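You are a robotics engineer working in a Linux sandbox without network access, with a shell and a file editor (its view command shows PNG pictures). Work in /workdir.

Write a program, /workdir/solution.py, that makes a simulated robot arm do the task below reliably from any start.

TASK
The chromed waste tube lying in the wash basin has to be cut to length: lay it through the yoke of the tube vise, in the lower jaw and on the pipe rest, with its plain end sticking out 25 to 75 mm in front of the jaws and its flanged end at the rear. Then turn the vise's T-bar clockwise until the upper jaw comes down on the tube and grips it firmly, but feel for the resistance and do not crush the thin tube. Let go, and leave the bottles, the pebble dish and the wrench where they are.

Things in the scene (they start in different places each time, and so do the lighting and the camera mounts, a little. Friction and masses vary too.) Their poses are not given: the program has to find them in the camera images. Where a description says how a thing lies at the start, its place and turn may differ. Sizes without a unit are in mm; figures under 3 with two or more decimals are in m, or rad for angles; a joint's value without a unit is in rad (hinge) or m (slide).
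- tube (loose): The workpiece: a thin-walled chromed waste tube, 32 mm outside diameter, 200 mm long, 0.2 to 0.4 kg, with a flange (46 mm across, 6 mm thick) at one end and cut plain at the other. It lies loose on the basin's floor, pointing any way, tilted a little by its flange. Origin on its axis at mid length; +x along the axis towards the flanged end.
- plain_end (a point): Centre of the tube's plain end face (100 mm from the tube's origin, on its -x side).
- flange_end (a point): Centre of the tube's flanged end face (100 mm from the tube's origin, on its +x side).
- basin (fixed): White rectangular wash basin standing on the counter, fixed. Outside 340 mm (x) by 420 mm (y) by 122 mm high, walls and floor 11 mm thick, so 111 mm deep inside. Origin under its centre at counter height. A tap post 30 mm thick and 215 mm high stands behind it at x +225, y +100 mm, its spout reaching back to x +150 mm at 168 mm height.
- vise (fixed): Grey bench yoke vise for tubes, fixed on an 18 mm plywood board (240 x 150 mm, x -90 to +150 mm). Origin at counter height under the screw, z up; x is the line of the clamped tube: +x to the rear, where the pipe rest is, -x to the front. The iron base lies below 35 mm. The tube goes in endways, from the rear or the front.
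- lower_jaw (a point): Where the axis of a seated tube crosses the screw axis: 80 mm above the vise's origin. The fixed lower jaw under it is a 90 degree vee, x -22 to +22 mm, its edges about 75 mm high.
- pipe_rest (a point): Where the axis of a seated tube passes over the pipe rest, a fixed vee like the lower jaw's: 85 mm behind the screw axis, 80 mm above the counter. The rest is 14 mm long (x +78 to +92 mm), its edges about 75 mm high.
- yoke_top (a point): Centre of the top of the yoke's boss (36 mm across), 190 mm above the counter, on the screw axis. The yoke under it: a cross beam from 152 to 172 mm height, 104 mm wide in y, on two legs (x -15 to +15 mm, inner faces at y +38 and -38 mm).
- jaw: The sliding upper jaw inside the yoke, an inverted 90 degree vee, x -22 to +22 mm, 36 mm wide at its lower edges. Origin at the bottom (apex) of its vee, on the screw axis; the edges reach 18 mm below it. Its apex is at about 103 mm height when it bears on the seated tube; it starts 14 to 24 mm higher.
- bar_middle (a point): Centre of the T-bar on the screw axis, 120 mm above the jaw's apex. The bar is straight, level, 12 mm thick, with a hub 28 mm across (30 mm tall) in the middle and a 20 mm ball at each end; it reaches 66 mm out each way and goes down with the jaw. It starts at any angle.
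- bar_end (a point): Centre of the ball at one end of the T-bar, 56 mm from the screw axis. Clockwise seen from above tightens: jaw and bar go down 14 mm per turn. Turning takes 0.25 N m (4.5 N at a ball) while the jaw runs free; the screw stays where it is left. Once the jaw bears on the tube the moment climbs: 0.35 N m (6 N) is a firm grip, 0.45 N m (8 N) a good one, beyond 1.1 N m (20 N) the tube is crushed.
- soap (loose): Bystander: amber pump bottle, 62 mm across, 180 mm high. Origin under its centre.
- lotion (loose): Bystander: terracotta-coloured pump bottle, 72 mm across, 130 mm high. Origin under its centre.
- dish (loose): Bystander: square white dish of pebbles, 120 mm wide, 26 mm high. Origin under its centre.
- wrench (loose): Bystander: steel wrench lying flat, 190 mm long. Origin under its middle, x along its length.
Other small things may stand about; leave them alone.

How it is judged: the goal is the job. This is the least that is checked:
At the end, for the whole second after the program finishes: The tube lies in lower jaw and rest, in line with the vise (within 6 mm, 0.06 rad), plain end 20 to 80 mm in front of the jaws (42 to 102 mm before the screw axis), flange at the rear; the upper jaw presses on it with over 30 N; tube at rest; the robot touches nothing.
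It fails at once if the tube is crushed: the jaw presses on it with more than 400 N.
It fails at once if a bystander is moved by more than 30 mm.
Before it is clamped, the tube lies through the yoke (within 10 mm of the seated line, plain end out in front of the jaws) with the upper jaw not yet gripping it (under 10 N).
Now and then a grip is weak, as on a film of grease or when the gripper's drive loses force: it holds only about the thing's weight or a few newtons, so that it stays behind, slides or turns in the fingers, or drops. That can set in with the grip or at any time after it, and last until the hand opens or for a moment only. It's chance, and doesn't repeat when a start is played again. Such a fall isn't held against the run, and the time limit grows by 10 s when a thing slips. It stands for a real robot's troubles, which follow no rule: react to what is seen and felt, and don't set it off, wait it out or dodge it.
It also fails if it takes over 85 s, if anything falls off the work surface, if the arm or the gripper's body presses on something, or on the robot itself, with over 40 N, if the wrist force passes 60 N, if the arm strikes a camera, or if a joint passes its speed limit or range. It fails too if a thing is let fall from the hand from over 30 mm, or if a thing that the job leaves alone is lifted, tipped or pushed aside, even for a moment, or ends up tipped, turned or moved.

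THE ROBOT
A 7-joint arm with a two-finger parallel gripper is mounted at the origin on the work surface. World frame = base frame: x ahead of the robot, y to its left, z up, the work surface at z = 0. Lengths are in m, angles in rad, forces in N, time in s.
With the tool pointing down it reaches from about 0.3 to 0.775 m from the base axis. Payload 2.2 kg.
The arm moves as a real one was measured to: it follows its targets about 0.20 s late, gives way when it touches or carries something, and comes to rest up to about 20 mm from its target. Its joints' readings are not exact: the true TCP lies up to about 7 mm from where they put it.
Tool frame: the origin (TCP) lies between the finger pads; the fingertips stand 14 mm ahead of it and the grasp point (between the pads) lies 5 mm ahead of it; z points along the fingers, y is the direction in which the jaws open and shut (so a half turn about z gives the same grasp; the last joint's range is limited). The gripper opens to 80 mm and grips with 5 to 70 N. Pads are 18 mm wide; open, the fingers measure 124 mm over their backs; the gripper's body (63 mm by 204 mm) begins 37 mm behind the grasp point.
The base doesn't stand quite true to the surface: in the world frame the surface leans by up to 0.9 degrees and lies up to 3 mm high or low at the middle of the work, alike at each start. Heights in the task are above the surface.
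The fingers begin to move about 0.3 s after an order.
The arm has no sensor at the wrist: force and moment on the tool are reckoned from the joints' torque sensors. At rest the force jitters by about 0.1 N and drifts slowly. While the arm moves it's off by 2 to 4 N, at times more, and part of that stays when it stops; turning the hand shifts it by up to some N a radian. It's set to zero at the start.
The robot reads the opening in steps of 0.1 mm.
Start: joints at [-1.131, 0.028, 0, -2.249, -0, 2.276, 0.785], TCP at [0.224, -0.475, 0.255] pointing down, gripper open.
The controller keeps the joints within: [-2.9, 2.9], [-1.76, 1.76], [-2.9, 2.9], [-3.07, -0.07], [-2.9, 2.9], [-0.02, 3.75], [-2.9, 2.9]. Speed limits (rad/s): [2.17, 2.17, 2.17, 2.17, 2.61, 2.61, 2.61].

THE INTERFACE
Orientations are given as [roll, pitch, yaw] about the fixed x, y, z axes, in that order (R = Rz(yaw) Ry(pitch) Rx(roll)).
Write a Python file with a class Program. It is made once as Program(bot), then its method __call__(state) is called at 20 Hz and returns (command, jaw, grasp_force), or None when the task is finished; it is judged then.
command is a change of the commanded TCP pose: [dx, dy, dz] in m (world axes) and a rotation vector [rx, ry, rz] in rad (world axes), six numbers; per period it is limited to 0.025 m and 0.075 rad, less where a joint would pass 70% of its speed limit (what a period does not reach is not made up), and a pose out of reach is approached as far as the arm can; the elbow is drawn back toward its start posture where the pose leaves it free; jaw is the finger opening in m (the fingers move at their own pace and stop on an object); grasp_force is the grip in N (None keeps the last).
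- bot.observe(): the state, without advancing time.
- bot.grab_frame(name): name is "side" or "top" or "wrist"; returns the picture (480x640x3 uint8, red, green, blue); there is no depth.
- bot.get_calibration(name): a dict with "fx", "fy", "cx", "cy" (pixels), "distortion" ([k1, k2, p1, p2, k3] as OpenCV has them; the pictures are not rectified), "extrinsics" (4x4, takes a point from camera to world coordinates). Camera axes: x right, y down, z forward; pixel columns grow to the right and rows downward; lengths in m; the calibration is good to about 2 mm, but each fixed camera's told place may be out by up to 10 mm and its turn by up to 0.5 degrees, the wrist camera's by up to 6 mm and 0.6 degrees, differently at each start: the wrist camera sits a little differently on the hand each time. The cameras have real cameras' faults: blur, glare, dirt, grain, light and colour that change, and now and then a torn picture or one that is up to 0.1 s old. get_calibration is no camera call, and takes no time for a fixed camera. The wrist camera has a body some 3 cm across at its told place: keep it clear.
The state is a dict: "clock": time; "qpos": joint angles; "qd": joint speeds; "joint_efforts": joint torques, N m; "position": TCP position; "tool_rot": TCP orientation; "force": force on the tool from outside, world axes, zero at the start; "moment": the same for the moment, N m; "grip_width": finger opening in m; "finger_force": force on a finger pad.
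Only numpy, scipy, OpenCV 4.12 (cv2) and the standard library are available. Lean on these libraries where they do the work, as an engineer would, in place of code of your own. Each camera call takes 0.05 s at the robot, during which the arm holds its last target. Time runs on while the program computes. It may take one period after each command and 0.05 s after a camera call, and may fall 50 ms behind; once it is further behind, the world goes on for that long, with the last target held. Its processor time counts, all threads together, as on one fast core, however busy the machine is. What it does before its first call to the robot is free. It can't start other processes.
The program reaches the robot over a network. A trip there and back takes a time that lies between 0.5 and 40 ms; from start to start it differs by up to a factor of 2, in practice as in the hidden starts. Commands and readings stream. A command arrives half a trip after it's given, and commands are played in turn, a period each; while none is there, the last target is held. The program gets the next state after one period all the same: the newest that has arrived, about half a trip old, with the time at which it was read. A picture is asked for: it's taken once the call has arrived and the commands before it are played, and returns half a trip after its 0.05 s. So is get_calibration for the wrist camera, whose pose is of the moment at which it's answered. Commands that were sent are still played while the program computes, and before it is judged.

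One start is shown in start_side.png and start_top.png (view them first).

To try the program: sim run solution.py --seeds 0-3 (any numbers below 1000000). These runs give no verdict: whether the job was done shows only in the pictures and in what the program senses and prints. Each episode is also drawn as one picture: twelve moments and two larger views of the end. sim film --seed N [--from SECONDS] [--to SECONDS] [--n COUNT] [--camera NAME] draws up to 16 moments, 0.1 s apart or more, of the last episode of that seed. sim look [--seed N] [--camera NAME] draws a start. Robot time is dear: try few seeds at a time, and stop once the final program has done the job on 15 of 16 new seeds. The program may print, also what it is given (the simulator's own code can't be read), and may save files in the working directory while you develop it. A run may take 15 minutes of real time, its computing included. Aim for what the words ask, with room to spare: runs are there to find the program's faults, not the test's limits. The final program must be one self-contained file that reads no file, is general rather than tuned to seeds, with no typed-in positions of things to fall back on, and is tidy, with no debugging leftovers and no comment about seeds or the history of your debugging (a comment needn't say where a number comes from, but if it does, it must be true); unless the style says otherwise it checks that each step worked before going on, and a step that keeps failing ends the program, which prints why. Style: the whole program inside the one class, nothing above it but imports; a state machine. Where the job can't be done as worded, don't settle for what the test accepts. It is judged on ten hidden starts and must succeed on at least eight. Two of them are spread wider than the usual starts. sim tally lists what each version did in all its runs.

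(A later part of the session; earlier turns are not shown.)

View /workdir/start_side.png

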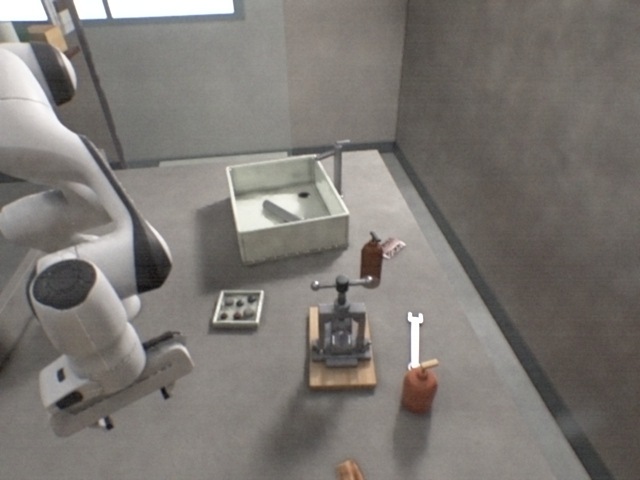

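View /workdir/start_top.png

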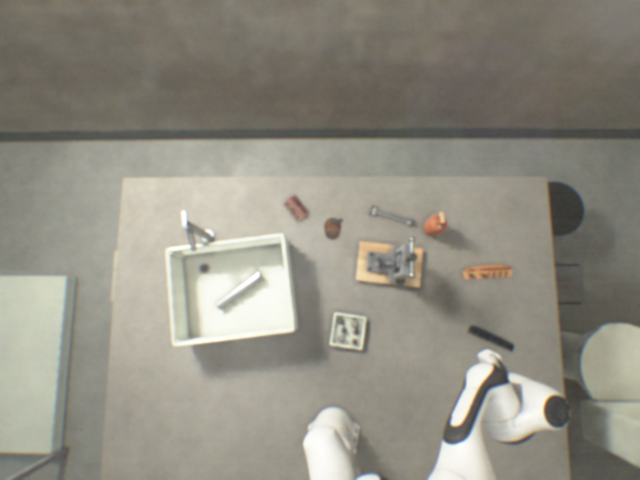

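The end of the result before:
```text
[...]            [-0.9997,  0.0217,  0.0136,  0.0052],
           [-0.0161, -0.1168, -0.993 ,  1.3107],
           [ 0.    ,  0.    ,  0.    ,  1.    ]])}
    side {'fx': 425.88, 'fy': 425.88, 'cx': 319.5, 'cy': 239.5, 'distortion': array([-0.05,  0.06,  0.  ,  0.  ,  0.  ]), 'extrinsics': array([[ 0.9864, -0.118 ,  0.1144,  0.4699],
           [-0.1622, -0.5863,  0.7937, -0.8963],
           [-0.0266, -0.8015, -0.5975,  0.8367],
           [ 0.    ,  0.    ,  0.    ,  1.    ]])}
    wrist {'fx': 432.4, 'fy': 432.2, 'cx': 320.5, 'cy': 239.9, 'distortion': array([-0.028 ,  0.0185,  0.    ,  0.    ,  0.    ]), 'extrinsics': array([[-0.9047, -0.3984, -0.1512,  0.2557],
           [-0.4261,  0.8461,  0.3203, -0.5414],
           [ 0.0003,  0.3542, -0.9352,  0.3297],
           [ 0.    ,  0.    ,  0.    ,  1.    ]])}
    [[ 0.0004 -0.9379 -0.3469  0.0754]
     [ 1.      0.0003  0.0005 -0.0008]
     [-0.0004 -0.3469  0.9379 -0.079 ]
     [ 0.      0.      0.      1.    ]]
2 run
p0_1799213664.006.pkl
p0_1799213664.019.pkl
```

```bash
cd /workdir; for s in 1 2 3 4 5 6 8 9 11; do sim look --seed $s --camera wrist; done >/dev/null; ls pics | wc -l; python3 -c "
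import cv2,numpy as np
ims=[cv2.imread(f'pics/look_{i}.png')[320:] for i in [9]+list(range(22,31))]
cv2.imwrite('m.png',np.vstack([np.hstack(ims[i*2:i*2+2]) for i in range(5)]))
"
```

View /workdir/m.png

```text
30
```

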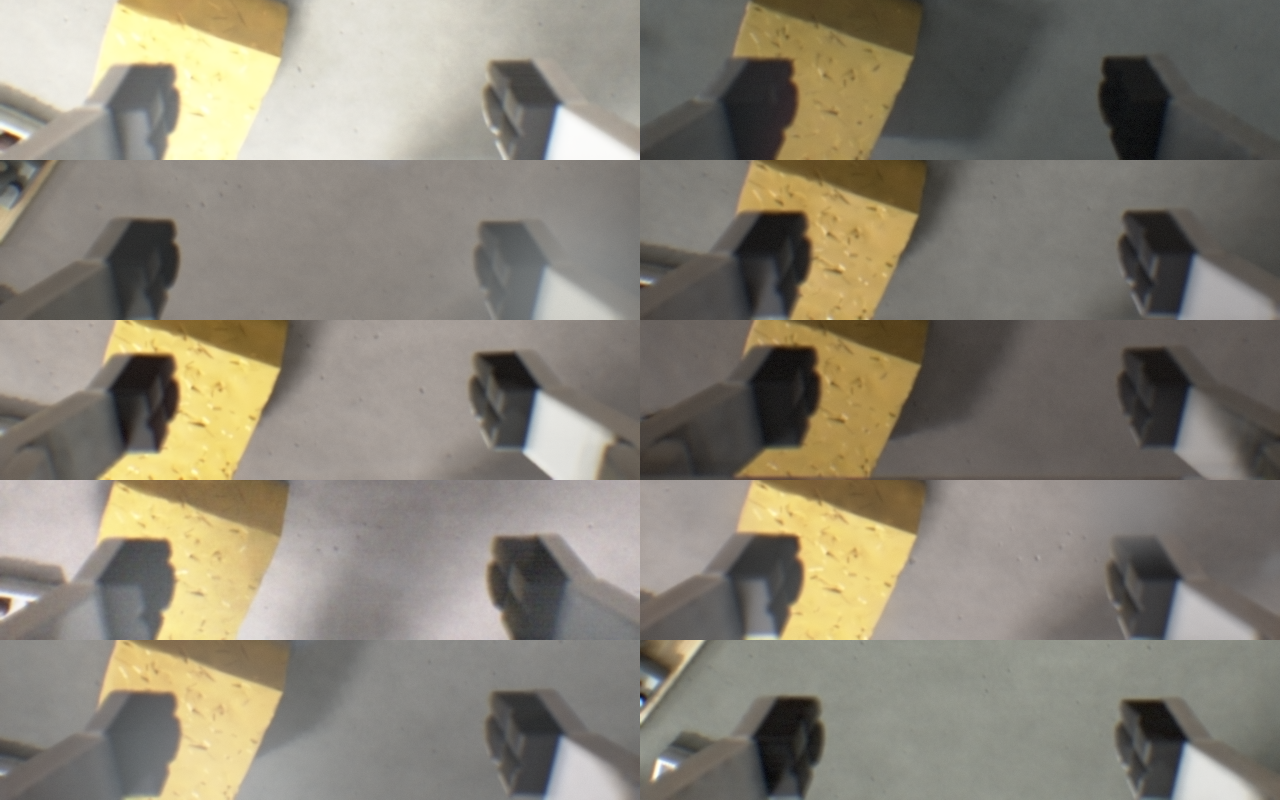

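```bash
cd /workdir; cat > dev/coarse.py <<'E'
import numpy as np, cv2, pickle, glob, time
def project(P,c):
    T=c['extrinsics']; q=(P-T[:3,3])@T[:3,:3]
    z=np.maximum(q[...,2],1e-3); x=q[...,0]/z; y=q[...,1]/z
    r=np.minimum(x*x+y*y,2); k=c['distortion']; f=1+r*(k[0]+r*(k[1]+r*k[4]))
    return np.stack([c['fx']*x*f+c['cx'],c['fy']*y*f+c['cy']],-1)
def rect(img,c,z,lo,hi,res):
    X,Y=np.meshgrid(np.arange(lo[0],hi[0],res),np.arange(lo[1],hi[1],res))
    uv=project(np.stack([X,Y,X*0+z],-1),c).astype(np.float32)
    return cv2.remap(img,uv,None,cv2.INTER_LINEAR,borderMode=cv2.BORDER_REPLICATE)
def field(im,soft):
    im=cv2.GaussianBlur(im.astype(np.float32),(0,0),0.8)
    if im.ndim==2: im=im[...,None]
    gx=cv2.Sobel(im,-1,1,0).reshape(im.shape)/8; gy=cv2.Sobel(im,-1,0,1).reshape(im.shape)/8
    a=(gx*gx-gy*gy).sum(-1); b=(2*gx*gy).sum(-1); m=(gx*gx+gy*gy).sum(-1)
    s=m+soft*np.median(m)+1e-3
    return np.dstack([a/s,b/s])
def find_rect(F,size,res,yaws):
    best=(-9,)
    n=int(np.hypot(*size)/2/res)+2
    Fp=cv2.copyMakeBorder(F,n,n,n,n,cv2.BORDER_CONSTANT)
    for a in yaws:
        t=np.zeros((2*n+1,2*n+1,2),np.float32)
        Rm=np.array([[np.cos(a),-np.sin(a)],[np.sin(a),np.cos(a)]])
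        cs=np.array([[1,1],[-1,1],[-1,-1],[1,-1]])*np.array(size)/2/res@Rm.T+n
        for i in range(4):
            sg=-1 if i%2==0 else 1
            cv2.line(t,tuple(np.round(cs[i]*16).astype(int)),tuple(np.round(cs[(i+1)%4]*16).astype(int)),(sg*np.cos(2*a),sg*np.sin(2*a)),1,8,4)
        sc=cv2.matchTemplate(Fp,t,cv2.TM_CCORR)/(t*t).sum()
        _,v,_,l=cv2.minMaxLoc(sc)
        if v>best[0]: best=(v,l,a)
    return best
if __name__=='__main__':
    d=pickle.load(open(sorted(glob.glob('data/p0_*'))[0],'rb'))
    lo,hi,res=(0.2,-0.6),(0.9,0.75),0.005
    out=[]
    for i in range(10,22):
        im=cv2.imread(f'pics/look_{i}.png')[...,::-1].copy(); t=time.process_time()
        r=rect(im,d['top_c'],0.122,lo,hi,res)
        b=find_rect(field(r,6),(0.34,0.42),res,np.radians(np.arange(-90,90,3)))
        r2=rect(im,d['top_c'],0.018,lo,hi,res).astype(np.float32)
        ch=(r2[...,0]-r2[...,2])/(r2.sum(-1)+30)*400
        v=find_rect(field(ch,6),(0.24,0.15),res,np.radians(np.arange(0,180,4)))
        print(i-10,[ (round(x[0],2),np.round(np.array(x[1])*res+lo,3),round(x[2],2)) for x in (b,v)],time.process_time()-t)
E
python3 dev/coarse.py
```

```text
0 [(0.85, array([0.54 , 0.345]), np.float64(0.0)), (0.63, array([ 0.595, -0.175]), np.float64(1.26))] 0.49791970199999996
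1 [(0.89, array([0.53, 0.39]), np.float64(-0.05)), (0.76, array([ 0.52 , -0.185]), np.float64(1.82))] 0.3743171679999999
2 [(0.85, array([0.54 , 0.325]), np.float64(-0.26)), (0.69, array([ 0.455, -0.185]), np.float64(1.33))] 0.38372025600000015
3 [(0.83, array([0.55 , 0.285]), np.float64(-0.1)), (0.67, array([ 0.525, -0.29 ]), np.float64(1.54))] 0.3932735330000001
4 [(0.86, array([0.525, 0.29 ]), np.float64(-0.1)), (0.75, array([ 0.535, -0.265]), np.float64(1.33))] 0.3833962950000003
5 [(0.85, array([0.48 , 0.315]), np.float64(0.0)), (0.76, array([ 0.54 , -0.225]), np.float64(1.4))] 0.38102337299999967
6 [(0.85, array([0.56 , 0.405]), np.float64(-0.05)), (0.68, array([ 0.57 , -0.235]), np.float64(1.47))] 0.38151219299999983
7 [(0.86, array([0.49 , 0.325]), np.float64(-0.1)), (0.73, array([ 0.57, -0.25]), np.float64(1.4))] 0.37296967699999994
8 [(0.86, array([0.55, 0.4 ]), np.float64(-0.05)), (0.74, array([ 0.525, -0.22 ]), np.float64(1.68))] 0.38047369200000025
9 [(0.72, array([0.49, 0.31]), np.float64(-0.05)), (0.43, array([ 0.605, -0.27 ]), np.float64(1.68))] 0.37901048100000034
10 [(0.88, array([0.52 , 0.305]), np.float64(-0.05)), (0.75, array([ 0.57, -0.2 ]), np.float64(1.33))] 0.3723907869999996
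11 [(0.48, array([0.5  , 0.295]), np.float64(-0.1)), (0.72, array([ 0.465, -0.18 ]), np.float64(1.26))] 0.38989322000000026
```

```bash
cd /workdir; cat > dev/base.txt <<'E'
from scipy.spatial.transform import Rotation as Rot
class Base:
    def __init__(s,bot):
        s.bot=bot; s.log=[]; s.shots=[]; s.g=None; s.jaw=0.08; s.f=40
    def __call__(s,st):
        s.st=st; s.p=np.array(st['position']); s.R=Rot.from_euler('xyz',st['tool_rot'])
        if s.g is None:
            s.cp=s.p.copy(); s.cR=s.R; s.g=s.main()
        try: tp,tR=next(s.g)
        except StopIteration:
            pickle.dump(dict(log=s.log,shots=s.shots),open(f'/workdir/data/{s.tag}_{time.time():.3f}.pkl','wb')); return None
        d=tp-s.cp; r=(tR*s.cR.inv()).as_rotvec()
        s.cp=tp.copy(); s.cR=tR
        s.log.append(dict(st,cp=s.cp,cr=tR.as_rotvec()))
        return np.r_[d,r],s.jaw,s.f
    def move(s,p,R,v=0.3,w=1.0):
        p0,R0=s.cp.copy(),s.cR; p=np.array(p); r=(R*R0.inv()).as_rotvec()
        n=int(max(np.linalg.norm(p-p0)/v,np.linalg.norm(r)/w,0.3)*1.5*20)+1
        for i in range(1,n+1):
            u=i/n; u=u*u*(3-2*u)
            yield p0+(p-p0)*u,Rot.from_rotvec(r*u)*R0
    def wait(s,t):
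        for i in range(int(t*20)): yield s.cp,s.cR
    def shot(s,name):
        im=s.bot.grab_frame('wrist'); c=s.bot.get_calibration('wrist')
        s.shots.append(dict(name=name,im=im,c=c,st=s.bot.observe()))
        print(name,round(s.st['clock'],2),'err',np.round((s.p-s.cp)*1e3,1),np.round(np.degrees((s.R*s.cR.inv()).as_rotvec()),2),'F',np.round(s.st['force'],1),np.round(s.st['moment'],2),np.round(s.st['qpos'],2))
    def ori(s,yaw,tilt): return Rot.from_euler('xyz',[np.pi,tilt,yaw])
    def coarse(s):
        im=s.bot.grab_frame('top'); c=s.bot.get_calibration('top')
        s.shots.append(dict(name='top',im=im,c=c)); s.shots.append(dict(name='side',im=s.bot.grab_frame('side'),c=s.bot.get_calibration('side')))
        lo,hi,res=(0.2,-0.6),(0.9,0.75),0.005
        b=find_rect(field(rect(im,c,0.122,lo,hi,res),6),(0.34,0.42),res,np.radians(np.arange(-90,90,3)))
        r2=rect(im,c,0.018,lo,hi,res).astype(np.float32)
        v=find_rect(field((r2[...,0]-r2[...,2])/(r2.sum(-1)+30)*400,6),(0.24,0.15),res,np.radians(np.arange(0,180,4)))
        s.b=np.r_[np.array(b[1])*res+lo,b[2]]; s.v=np.r_[np.array(v[1])*res+lo,v[2]]
        s.v[:2]-=0.03*np.array([np.cos(v[2]),np.sin(v[2])]); print(s.b,s.v)
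    def view(s,target,dist,yaw,tilt):
        R=s.ori(yaw,tilt)
        return np.array(target)-R.apply(np.array([0.0754,0,-0.079])+dist*np.array([-0.3469,0,0.9379])),R
E
cat > dev/p1.txt <<'E'
class Program(Base):
    tag='p1'
    def main(s):
        s.coarse()
        x,y,a=s.v; e=np.array([np.cos(a),np.sin(a),0]); o=np.array([x,y,0])
        yield from s.move(s.cp+[0.05,0.03,0.12],s.ori(-0.6,0))
        for nm,args in [('v0',(o+[0,0,.1],0.36,a-1.57,0)),('v1',(o+.02*e+[0,0,.1],0.35,a,-0.2)),('v2',(o+[0,0,.1],0.36,a,0.2)),('v3',(o+[0,0,.09],0.32,a,0.42))]:
            p,R=s.view(*args); print(p)
            yield from s.move(p,R); yield from s.wait(0.6); s.shot(nm)
        yield from s.wait(1); s.shot('v3b')
        yield from s.move(s.cp+[0,0,.1],s.cR)
        x,y,a=s.b
        for nm,args in [('b0',([x,y,.03],0.42,0.5,-0.1)),('b1',([x,y,.03],0.3,0.5,-0.2))]:
            p,R=s.view(*args); print(p)
            yield from s.move(p,R); yield from s.wait(0.6); s.shot(nm)
        s.jaw=0.032; yield from s.wait(1); s.shot('j32')
        s.jaw=0.0; yield from s.wait(1); s.shot('j0')
        yield from s.move([.53,-.2,.34],s.ori(2.5,0)); yield from s.wait(0.6); s.shot('spin0')
        for yaw in (0.3,-1.9):
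            yield from s.move(s.cp,s.ori(yaw,0),w=1.4); yield from s.wait(0.6); s.shot('spin')
        yield from s.move(s.cp,s.ori(-1.4,0),w=0.4); yield from s.wait(0.3)
        yield from s.move(s.cp,s.ori(-2.0,0),w=0.4); yield from s.wait(0.3)
E
mk(){ (sed '/__main__/,$d' dev/coarse.py; cat dev/base.txt dev/$1.txt) > dev/$1.py; }; mk p1; sim run dev/p1.py --seeds 0
```

```text
seed 0: ran (34.13 s, 0.47 s of it while the program computed)
  peaks (forces smoothed over 0.04 s; joint_speed as a share of its limit): {'wrist_N': 2.17, 'joint_speed': 0.54}
  printed:
    [0.55 0.32 0.  ] [ 0.59572949 -0.2185317   1.25663706]
    [ 0.64280373 -0.23378561  0.358644  ]
    v0 4.15 err [-3.8 -1.2 -4.1] [ 0.01 -0.54  0.4 ] F [-4.9  1.4 -0.6] [0.23 0.87 0.25] [-0.52  0.41  0.21 -1.46 -0.08  1.87  0.79]
    [ 0.60054288 -0.20371761  0.35343806]
    v1 7.25 err [ 6.6 -4.9 -5.9] [-0.32  0.31 -0.53] F [-5.3 -6.2 -3.2] [-1.51  0.88  0.52] [-0.58  0.29  0.22 -1.65  0.14  1.93 -0.87]
    [ 0.6265948  -0.12353804  0.34365739]
    v2 8.6 err [-1.  -2.7 -2.9] [ 1.25 -0.25  0.03] F [-5.3 -7.3 -0.9] [-0.99  0.79  0.38] [-0.28  0.29  0.14 -1.66 -0.23  1.91 -0.53]
    [ 0.63363986 -0.10185558  0.27739   ]
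    v3 9.8 err [-3.4 -1.7 -6.6] [ 1.32  1.1  -0.19] F [-5.3 -8.5  1.1] [-0.86  0.73  0.39] [-0.09  0.4   0.03 -1.68 -0.42  1.92 -0.35]
    v3b 10.9 err [-2.4 -3.  -4.8] [ 0.    0.91 -0.1 ] F [-5.8 -6.3  2.1] [-0.51  0.88  0.2 ] [-0.03  0.4  -0.03 -1.68 -0.42  1.92 -0.35]
    [0.58379348 0.33846146 0.35036281]
    b0 14.4 err [-3.9 -7.8 -2.7] [-1.15  0.38  0.93] F [-7.  -4.2 -0.8] [-0.77  1.32  0.39] [ 0.45  0.31  0.08 -1.63 -0.04  2.03  0.81]
    [0.53937581 0.31419598 0.23403192]
    b1 15.75 err [ 4.  -3.1 -5. ] [-0.87  0.53  0.97] F [-4.3 -2.7 -1.7] [-0.64  1.01  0.23] [ 0.47  0.27  0.05 -2.05 -0.04  2.5   0.82]
    j32 16.85 err [ 3.2 -3.7 -5.7] [-1.02  0.57  0.91] F [-6.5 -1.5 -2.2] [-0.48  1.37  0.38] [ 0.48  0.27  0.04 -2.05 -0.04  2.5   0.82]
    j0 17.95 err [ 3.2 -3.6 -5.7] [-1.02  0.57  0.81] F [-6.9 -2.7 -2.9] [-0.7   1.44  0.39] [ 0.49  0.27  0.03 -2.05 -0.03  2.5   0.82]
    spin0 21.7 err [-2.4  2.8 -3.8] [ 0.8  -0.16 -0.87] F [ 0.  -7.8 -3.2] [-1.34 -0.11  0.31] [-0.16  0.05 -0.2  -2.    0.03  2.05 -2.08]
    spin 24.8 err [-3.   1.2 -4.1] [ 1.01 -0.22  0.68] F [-8.1 -1.4  0.2] [-0.26  1.42  0.45] [-0.26  0.05 -0.11 -2.    0.03  2.05  0.09]
    spin 27.9 err [-3.   1.4 -4.2] [0.43 0.02 0.67] F [ 0.9 -0.7 -0.6] [-0.12 -0.14 -0.  ] [-0.29  0.05 -0.07 -2.    0.01  2.05  2.31]
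seed 0 drawn, picture: /workdir/pics/film_3_0.png
1 run
```

```bash
cd /workdir; cat > dev/u.py <<'E'
import numpy as np, cv2, pickle, glob
np.set_printoptions(precision=4,suppress=True,linewidth=170)
def load(tag,i=-1): return pickle.load(open(sorted(glob.glob(f'/workdir/data/{tag}_*'))[i],'rb'))
def mont(ims,n,f='m.png',sc=1):
    ims=list(ims)
    while len(ims)%n: ims.append(ims[0]*0)
    m=np.vstack([np.hstack(ims[i:i+n]) for i in range(0,len(ims),n)])[...,::-1]
    cv2.imwrite('/workdir/'+f,cv2.resize(m,None,fx=sc,fy=sc,interpolation=cv2.INTER_AREA if sc<1 else cv2.INTER_CUBIC))
def plot(t,series,f='plot.png',W=1500,H=190):
    out=[]
    for name,Y in series:
        Y=np.array(Y,float).reshape(len(t),-1); im=np.full((H,W,3),255,np.uint8); lo,hi=Y.min(),Y.max()+1e-9
        X=lambda v:(50+(v-t[0])/(t[-1]-t[0])*(W-60))
        for k in range(5):
            y=int(H-15-k/4*(H-30)); cv2.line(im,(50,y),(W,y),(220,)*3); cv2.putText(im,f'{lo+(hi-lo)*k/4:.3g}',(0,y+4),0,.4,(0,0,0))
        st=1 if t[-1]-t[0]<40 else 2
        for k in range(int(t[0])+1,int(t[-1])+1,st):
            cv2.line(im,(int(X(k)),0),(int(X(k)),H),(230,)*3); cv2.putText(im,str(k),(int(X(k)),H-2),0,.35,(0,0,0))
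        for j in range(Y.shape[1]):
            cv2.polylines(im,[np.c_[X(np.array(t)),H-15-(Y[:,j]-lo)/(hi-lo)*(H-30)].astype(np.int32)],False,[(0,0,255),(0,160,0),(255,0,0),(0,0,0)][j%4],1,16)
        cv2.putText(im,name,(60,12),0,.5,(0,0,0)); out.append(im)
    cv2.imwrite('/workdir/'+f,np.vstack(out))
E
cd dev; python3 -c "
from u import *
from scipy.spatial.transform import Rotation as Rot
d=load('p1'); S={s['name']:s for s in d['shots']}
mont([S[k]['im'] for k in ['v0','v1','v2','v3']],2,sc=1.4)
mont([S[k]['im'] for k in ['b0','b1','j32','j0']],2,'m2.png')
L=d['log']; g=lambda k:np.array([l[k] for l in L])
plot(g('clock'),[('err',(g('position')-g('cp'))*1e3),('cp',g('cp')),('rerr',np.degrees((Rot.from_euler('xyz',g('tool_rot'))*Rot.from_rotvec(g('cr')).inv()).as_rotvec())),('F',g('force')),('M',g('moment')),('tau7',g('joint_efforts')[:,6]),('q7',g('qpos')[:,6])])
"
```

View /workdir/m.png

View /workdir/m2.png

View /workdir/plot.png

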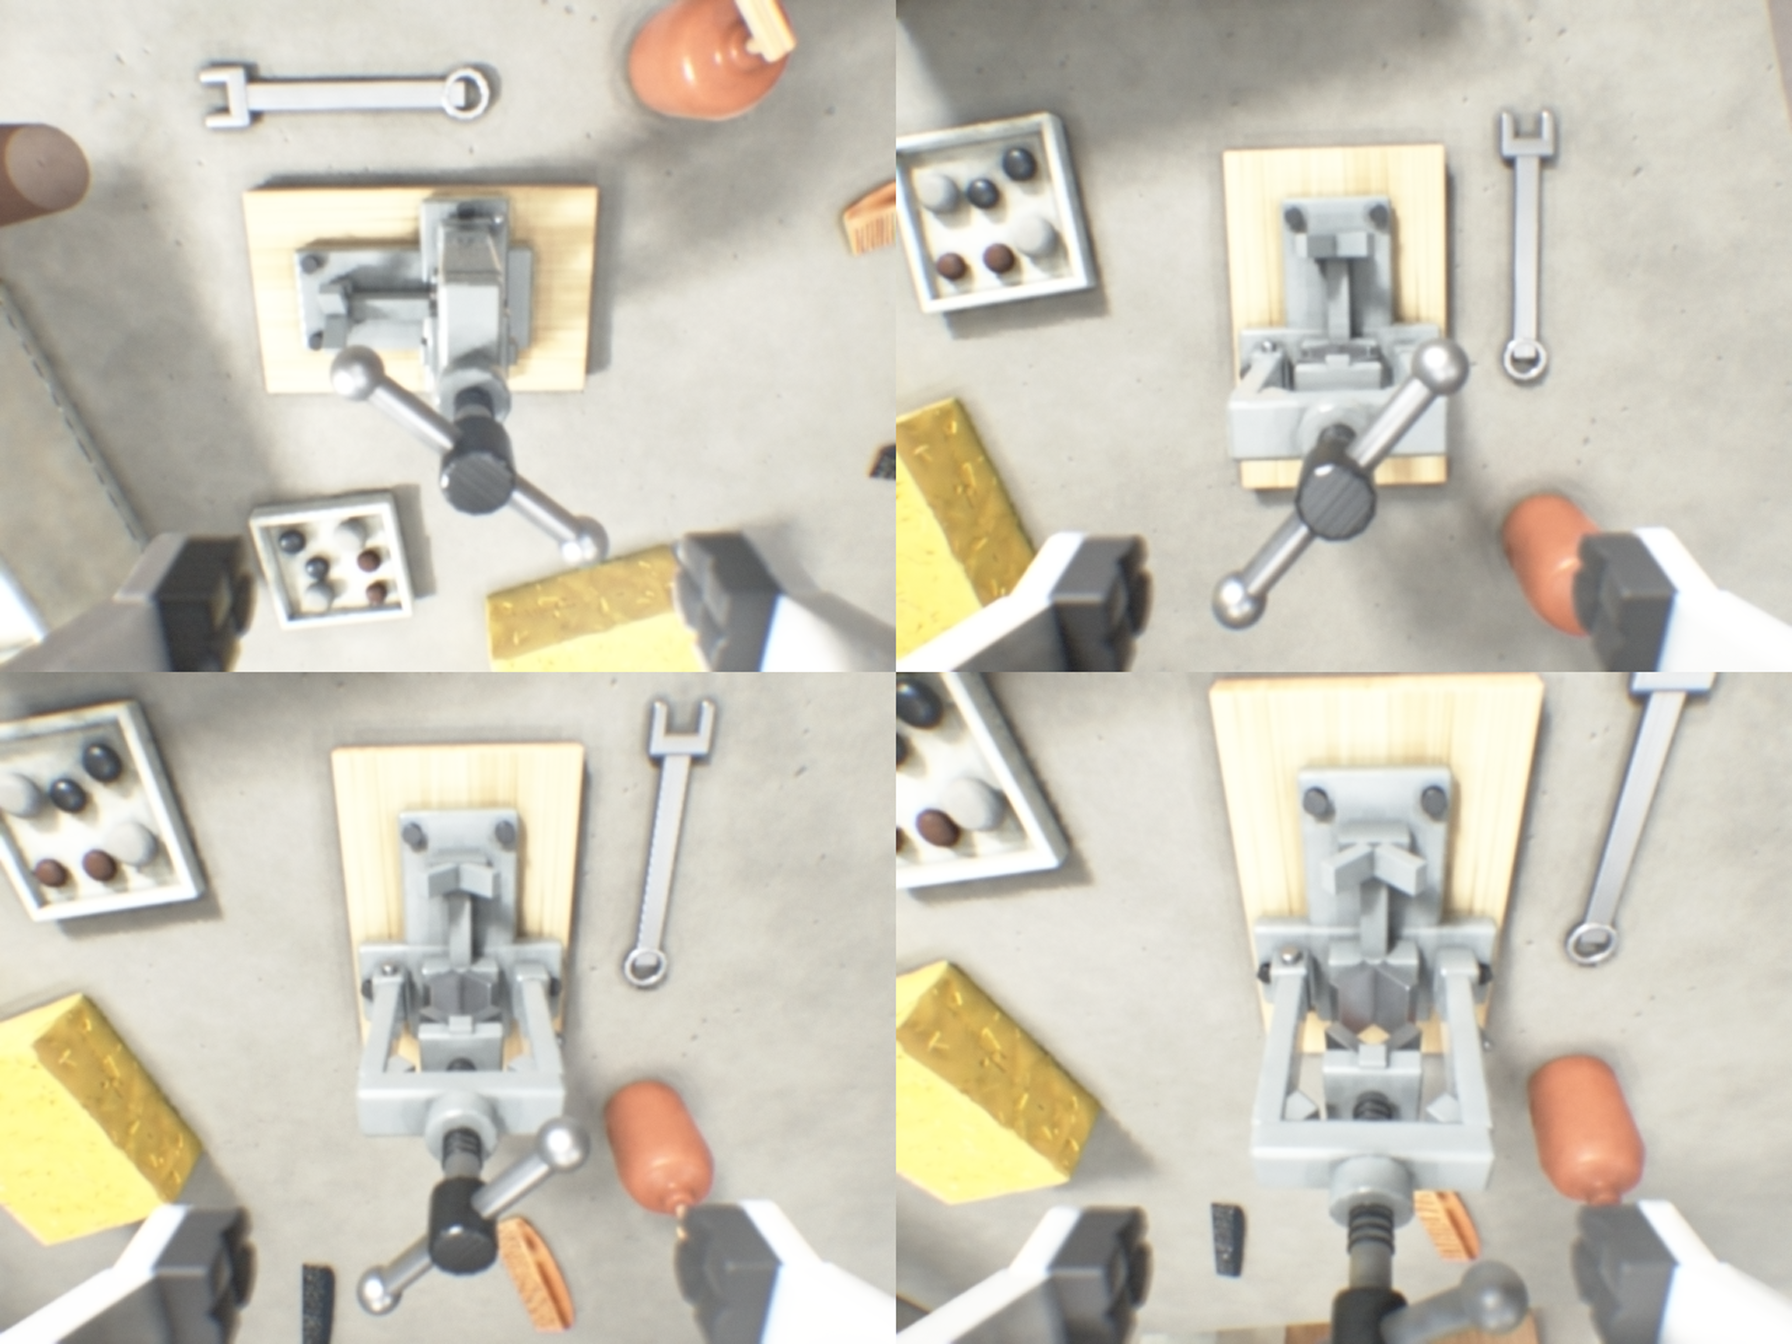

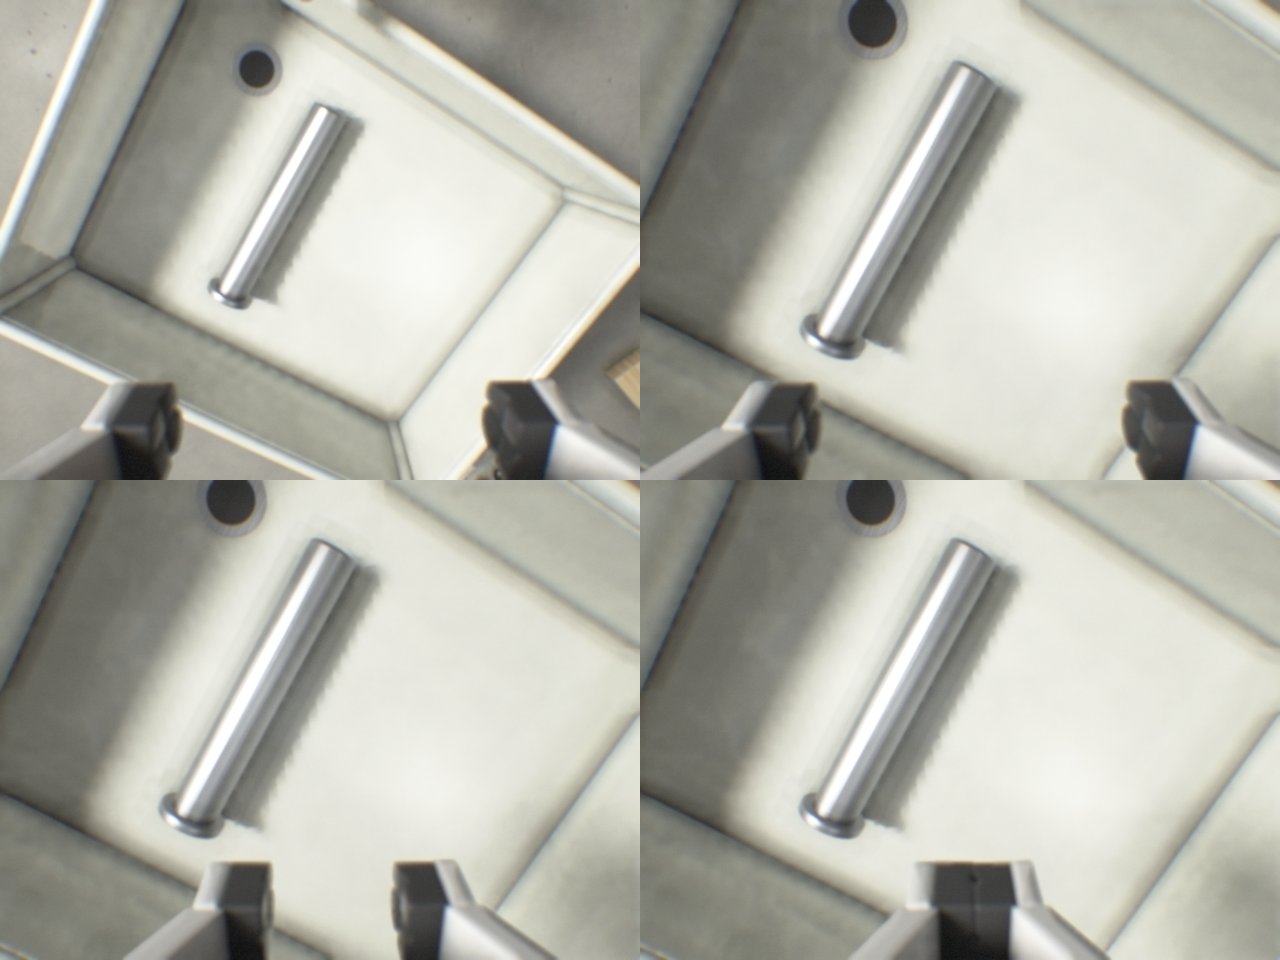

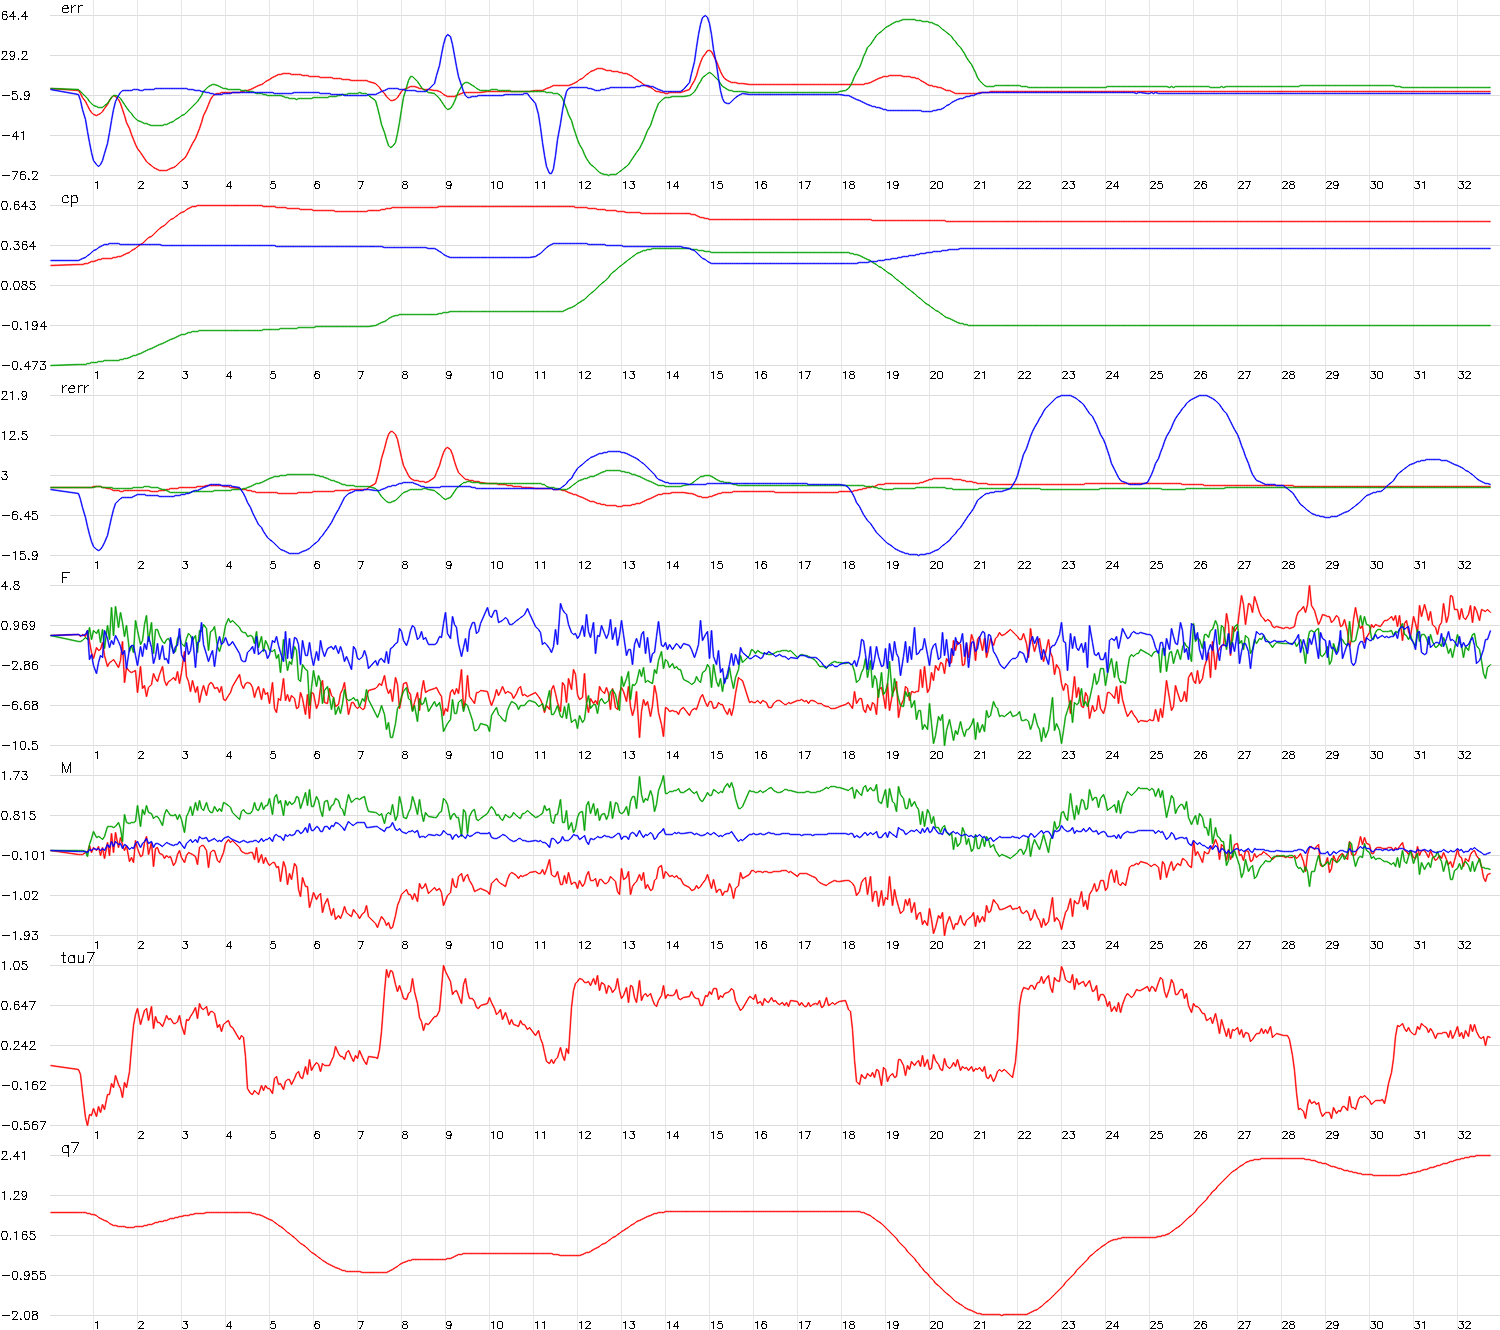

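```bash
cd /workdir/dev; python3 -c "
from u import *
d=load('p1'); S={s['name']:s for s in d['shots']}
out=[]
for k,x0 in [('b1',60),('b1',450),('j32',190),('j32',340),('j0',255)]:
    im=S[k]['im'][360:480,x0:x0+150]; im=(255*(im/255.)**0.7).astype(np.uint8)
    im=cv2.resize(im,None,fx=4,fy=4,interpolation=cv2.INTER_CUBIC)
    for x in range(0,150,10): cv2.line(im,(x*4+2,0),(x*4+2,8),(255,0,0)); cv2.putText(im,str(x+x0),(x*4-8,20),0,.35,(255,0,0))
    for y in range(0,120,10): cv2.line(im,(0,y*4+2),(8,y*4+2),(255,0,0)); cv2.putText(im,str(y+360),(10,y*4+6),0,.35,(255,0,0))
    out.append(im); print(S[k]['st']['grip_width'])
mont(out,3)
mont([S['v2']['im'][30:430,200:480],S['v3']['im'][0:400,200:480]],2,'m2.png',3)
"
```

View /workdir/m.png

View /workdir/m2.png

```text
0.079968
0.079968
0.03196
0.03196
0.000408
```

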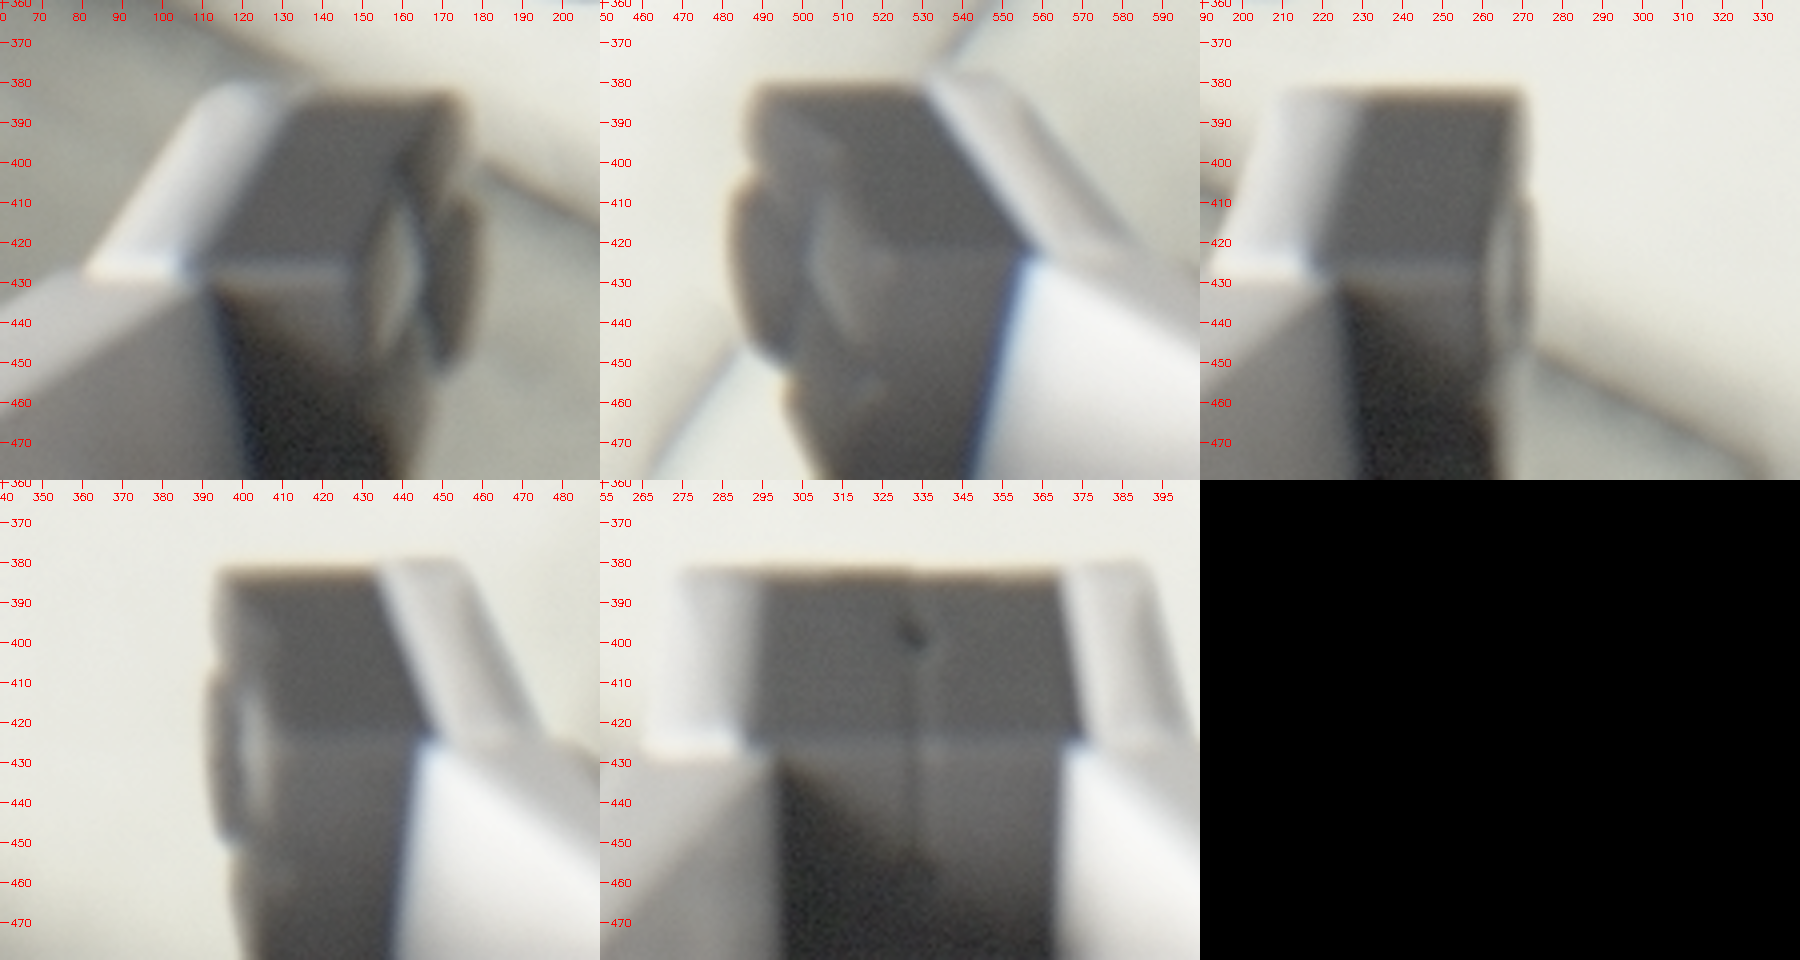

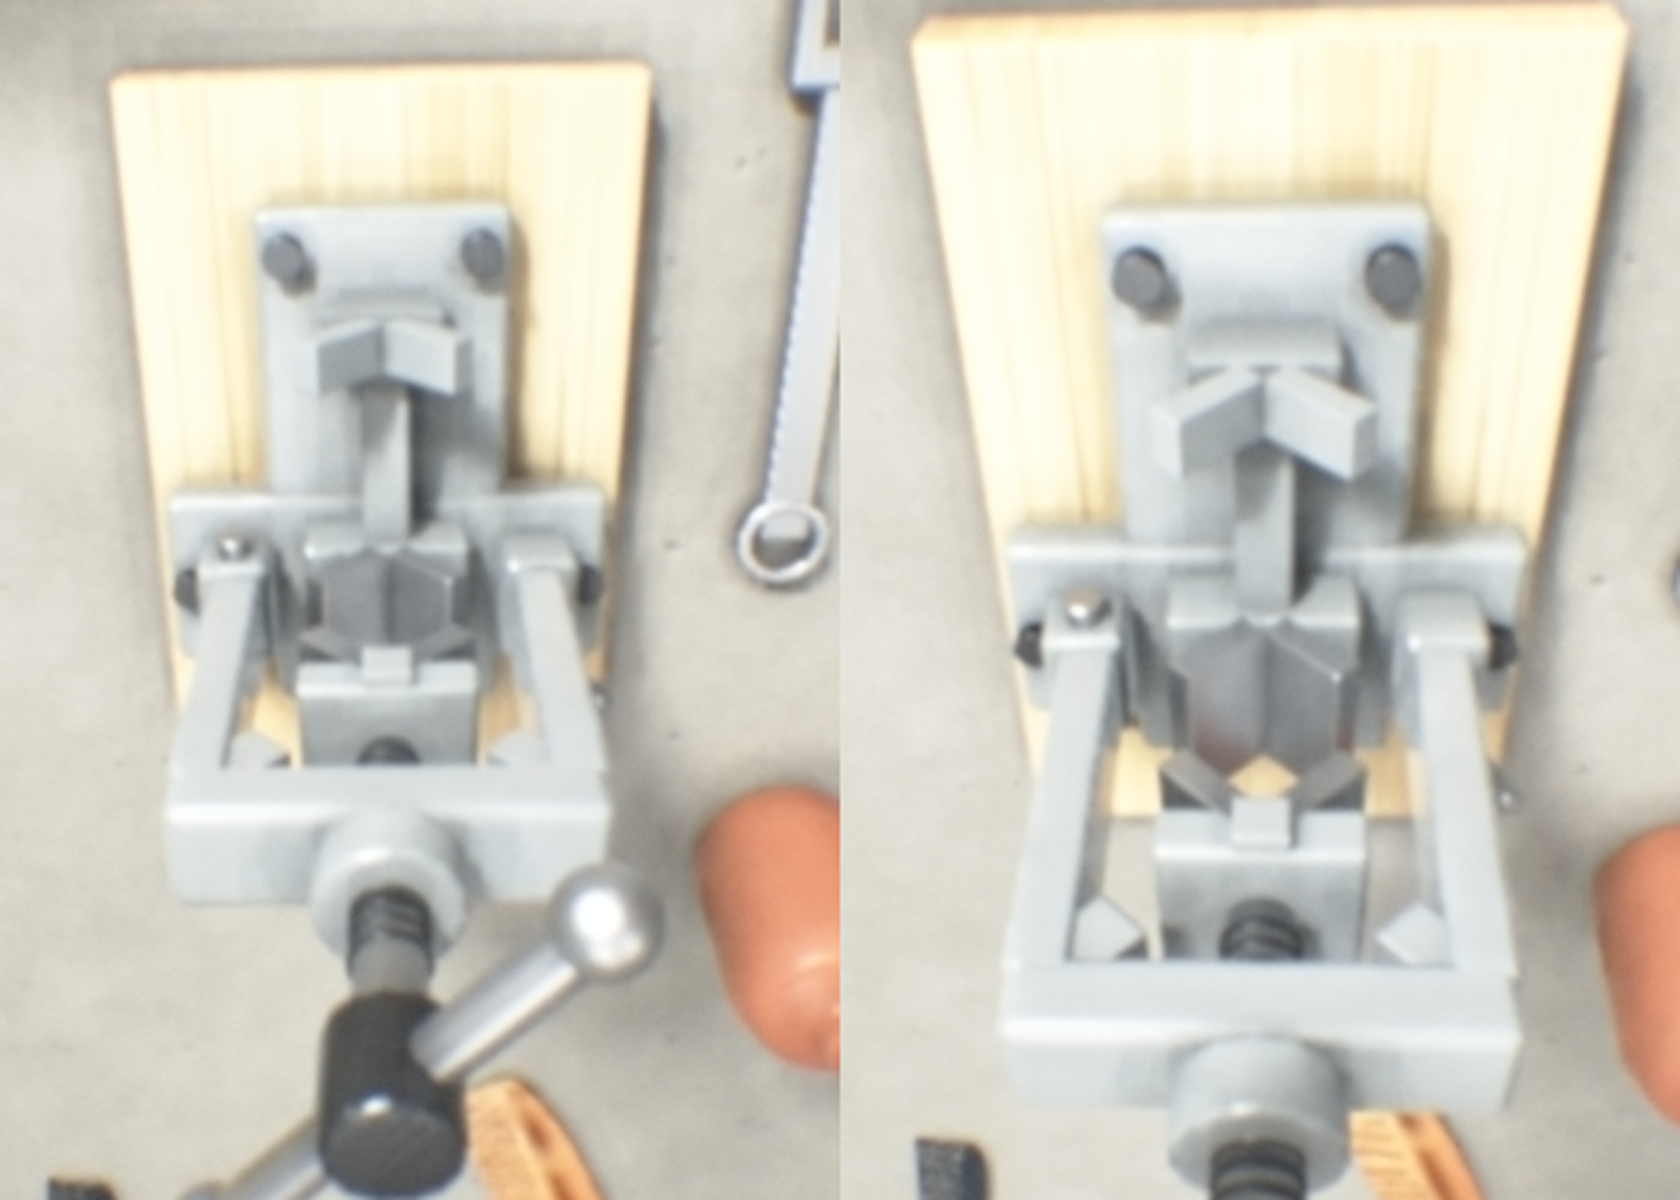

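```bash
cd /workdir/dev; cat > geo.py <<'E'
from u import *
from scipy.optimize import least_squares
from scipy.spatial.transform import Rotation as Rot
from coarse import project
d=load('p1'); S={s['name']:s for s in d['shots']}
# hand-read pixel positions (1.4x montage / 3x zooms) to measure the vise's undocumented parts
m=lambda x,y,ox=0,oy=0:((x-ox+.5)/1.4-.5,(y-oy+.5)/1.4-.5)
z2=lambda x,y:((x+.5)/3-.5+200,(y+.5)/3-.5+30); z3=lambda x,y:((x-840+.5)/3-.5+200,(y+.5)/3-.5)
known={'v0':[(m(243,191),(150,-75,18)),(m(598,186),(-90,-75,18)),(m(584,389),(-90,75,18)),(m(268,392),(150,75,18))],
'v1':[(m(1224,151,896),(150,75,18)),(m(1444,144,896),(150,-75,18)),(m(1447,482,896),(-90,-75,18)),(m(1241,487,896),(-90,75,18)),(m(1229,458,896),(-15,52,172))],
'v2':[(z2(108,82),(150,75,18)),(z2(652,68),(150,-75,18)),(z2(170,902),(-15,52,172)),(z2(166,826),(15,52,172)),(z2(611,818),(15,-52,172))],
'v3':[(z3(911,38),(150,75,18)),(z3(1629,22),(150,-75,18)),(z3(1003,1028),(15,52,172)),(z3(1521,1032),(15,-52,172)),(z3(1510,1106),(-15,-52,172)),(z3(1008,1102),(-15,52,172))]}
C={}
for k,v in known.items():
    c=S[k]['c']; uv=np.array([a for a,b in v]); P=np.array([b for a,b in v])/1e3
    f=lambda x:np.r_[(project(Rot.from_rotvec([x[4],x[5],0]).apply(Rot.from_euler('z',x[3]).apply(P))+x[:3],c)-uv).ravel(),x[4:]/0.01]
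    r=least_squares(f,[.595,-.218,0,1.257,0,0]); x=r.x; print(k,x,np.abs(r.fun).max())
    T=np.eye(4); T[:3,:3]=(Rot.from_rotvec([x[4],x[5],0])*Rot.from_euler('z',x[3])).as_matrix(); T[:3,3]=x[:3]
    C[k]=dict(c,extrinsics=np.linalg.inv(T)@c['extrinsics']); print('  eye',C[k]['extrinsics'][:3,3])
def tri(n,obs):
    r=least_squares(lambda p:np.concatenate([project(p,C[k])-uv for k,uv in obs.items()]),[0,0,.03]); print(n,np.round(r.x*1e3,1),np.abs(r.fun).max().round(1))
tri('plate L',{'v0':m(297,349),'v1':m(1284,200,896),'v2':z2(255,218),'v3':z3(1102,222)})
tri('plate R',{'v0':m(295,250),'v1':m(1391,197,896),'v2':z2(512,212),'v3':z3(1433,214)})
tri('wing L',{'v1':m(1240,330,896),'v2':z2(170,505),'v3':z3(1006,551)})
tri('wing R',{'v0':m(421,200),'v1':m(1438,324,896),'v2':z2(606,497),'v3':z3(1526,548)})
tri('bolt L',{'v0':m(314,342),'v1':m(1295,217,896),'v2':z2(283,256),'v3':z3(1138,276)})
tri('bolt R',{'v0':m(310,263),'v1':m(1380,214,896),'v2':z2(484,252),'v3':z3(1394,272)})
tri('ball',{'v0':m(358,373),'v1':m(1441,366,896),'v2':z2(607,921)})
tri('ball',{'v0':m(581,542),'v1':m(1239,602,896),'v2':m(1280,1292,896,672) if 0 else m(381,1292,0,672)})
tri('hubtop',{'v0':m(476,482),'v1':m(1336,504,896),'v2':z2(392,1146)})
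E
python3 geo.py
```

```text
v0 [ 0.5938 -0.2321 -0.0011  1.2771 -0.0011  0.0001] 0.14916176637336775
  eye [ 0.0097 -0.119   0.4353]
v1 [ 0.5926 -0.2363 -0.0017  1.2754 -0.019   0.012 ] 1.9032076470404116
  eye [ 0.0792 -0.0043  0.4431]
v2 [ 0.5972 -0.2333 -0.0022  1.2762  0.0221 -0.0157] 3.528968458972429
  eye [ 0.2096 -0.0005  0.402 ]
v3 [ 0.5992 -0.2308 -0.0005  1.2781  0.0099 -0.0119] 2.4163371616859877
  eye [0.2349 0.0014 0.3112]
plate L [116.7  34.5  35.6] 3.0
plate R [115.3 -37.   29.6] 0.7
wing L [28.3 67.3 36.1] 0.6
wing R [ 28.7 -68.9  35. ] 1.9
bolt L [105.   27.6  36.6] 2.4
bolt R [104.5 -29.   34.4] 1.3
ball [ 42.1 -36.6 237.3] 6.1
ball [-41.4  36.3 242.5] 4.6
hubtop [ -0.3   0.6 251.9] 7.0
```

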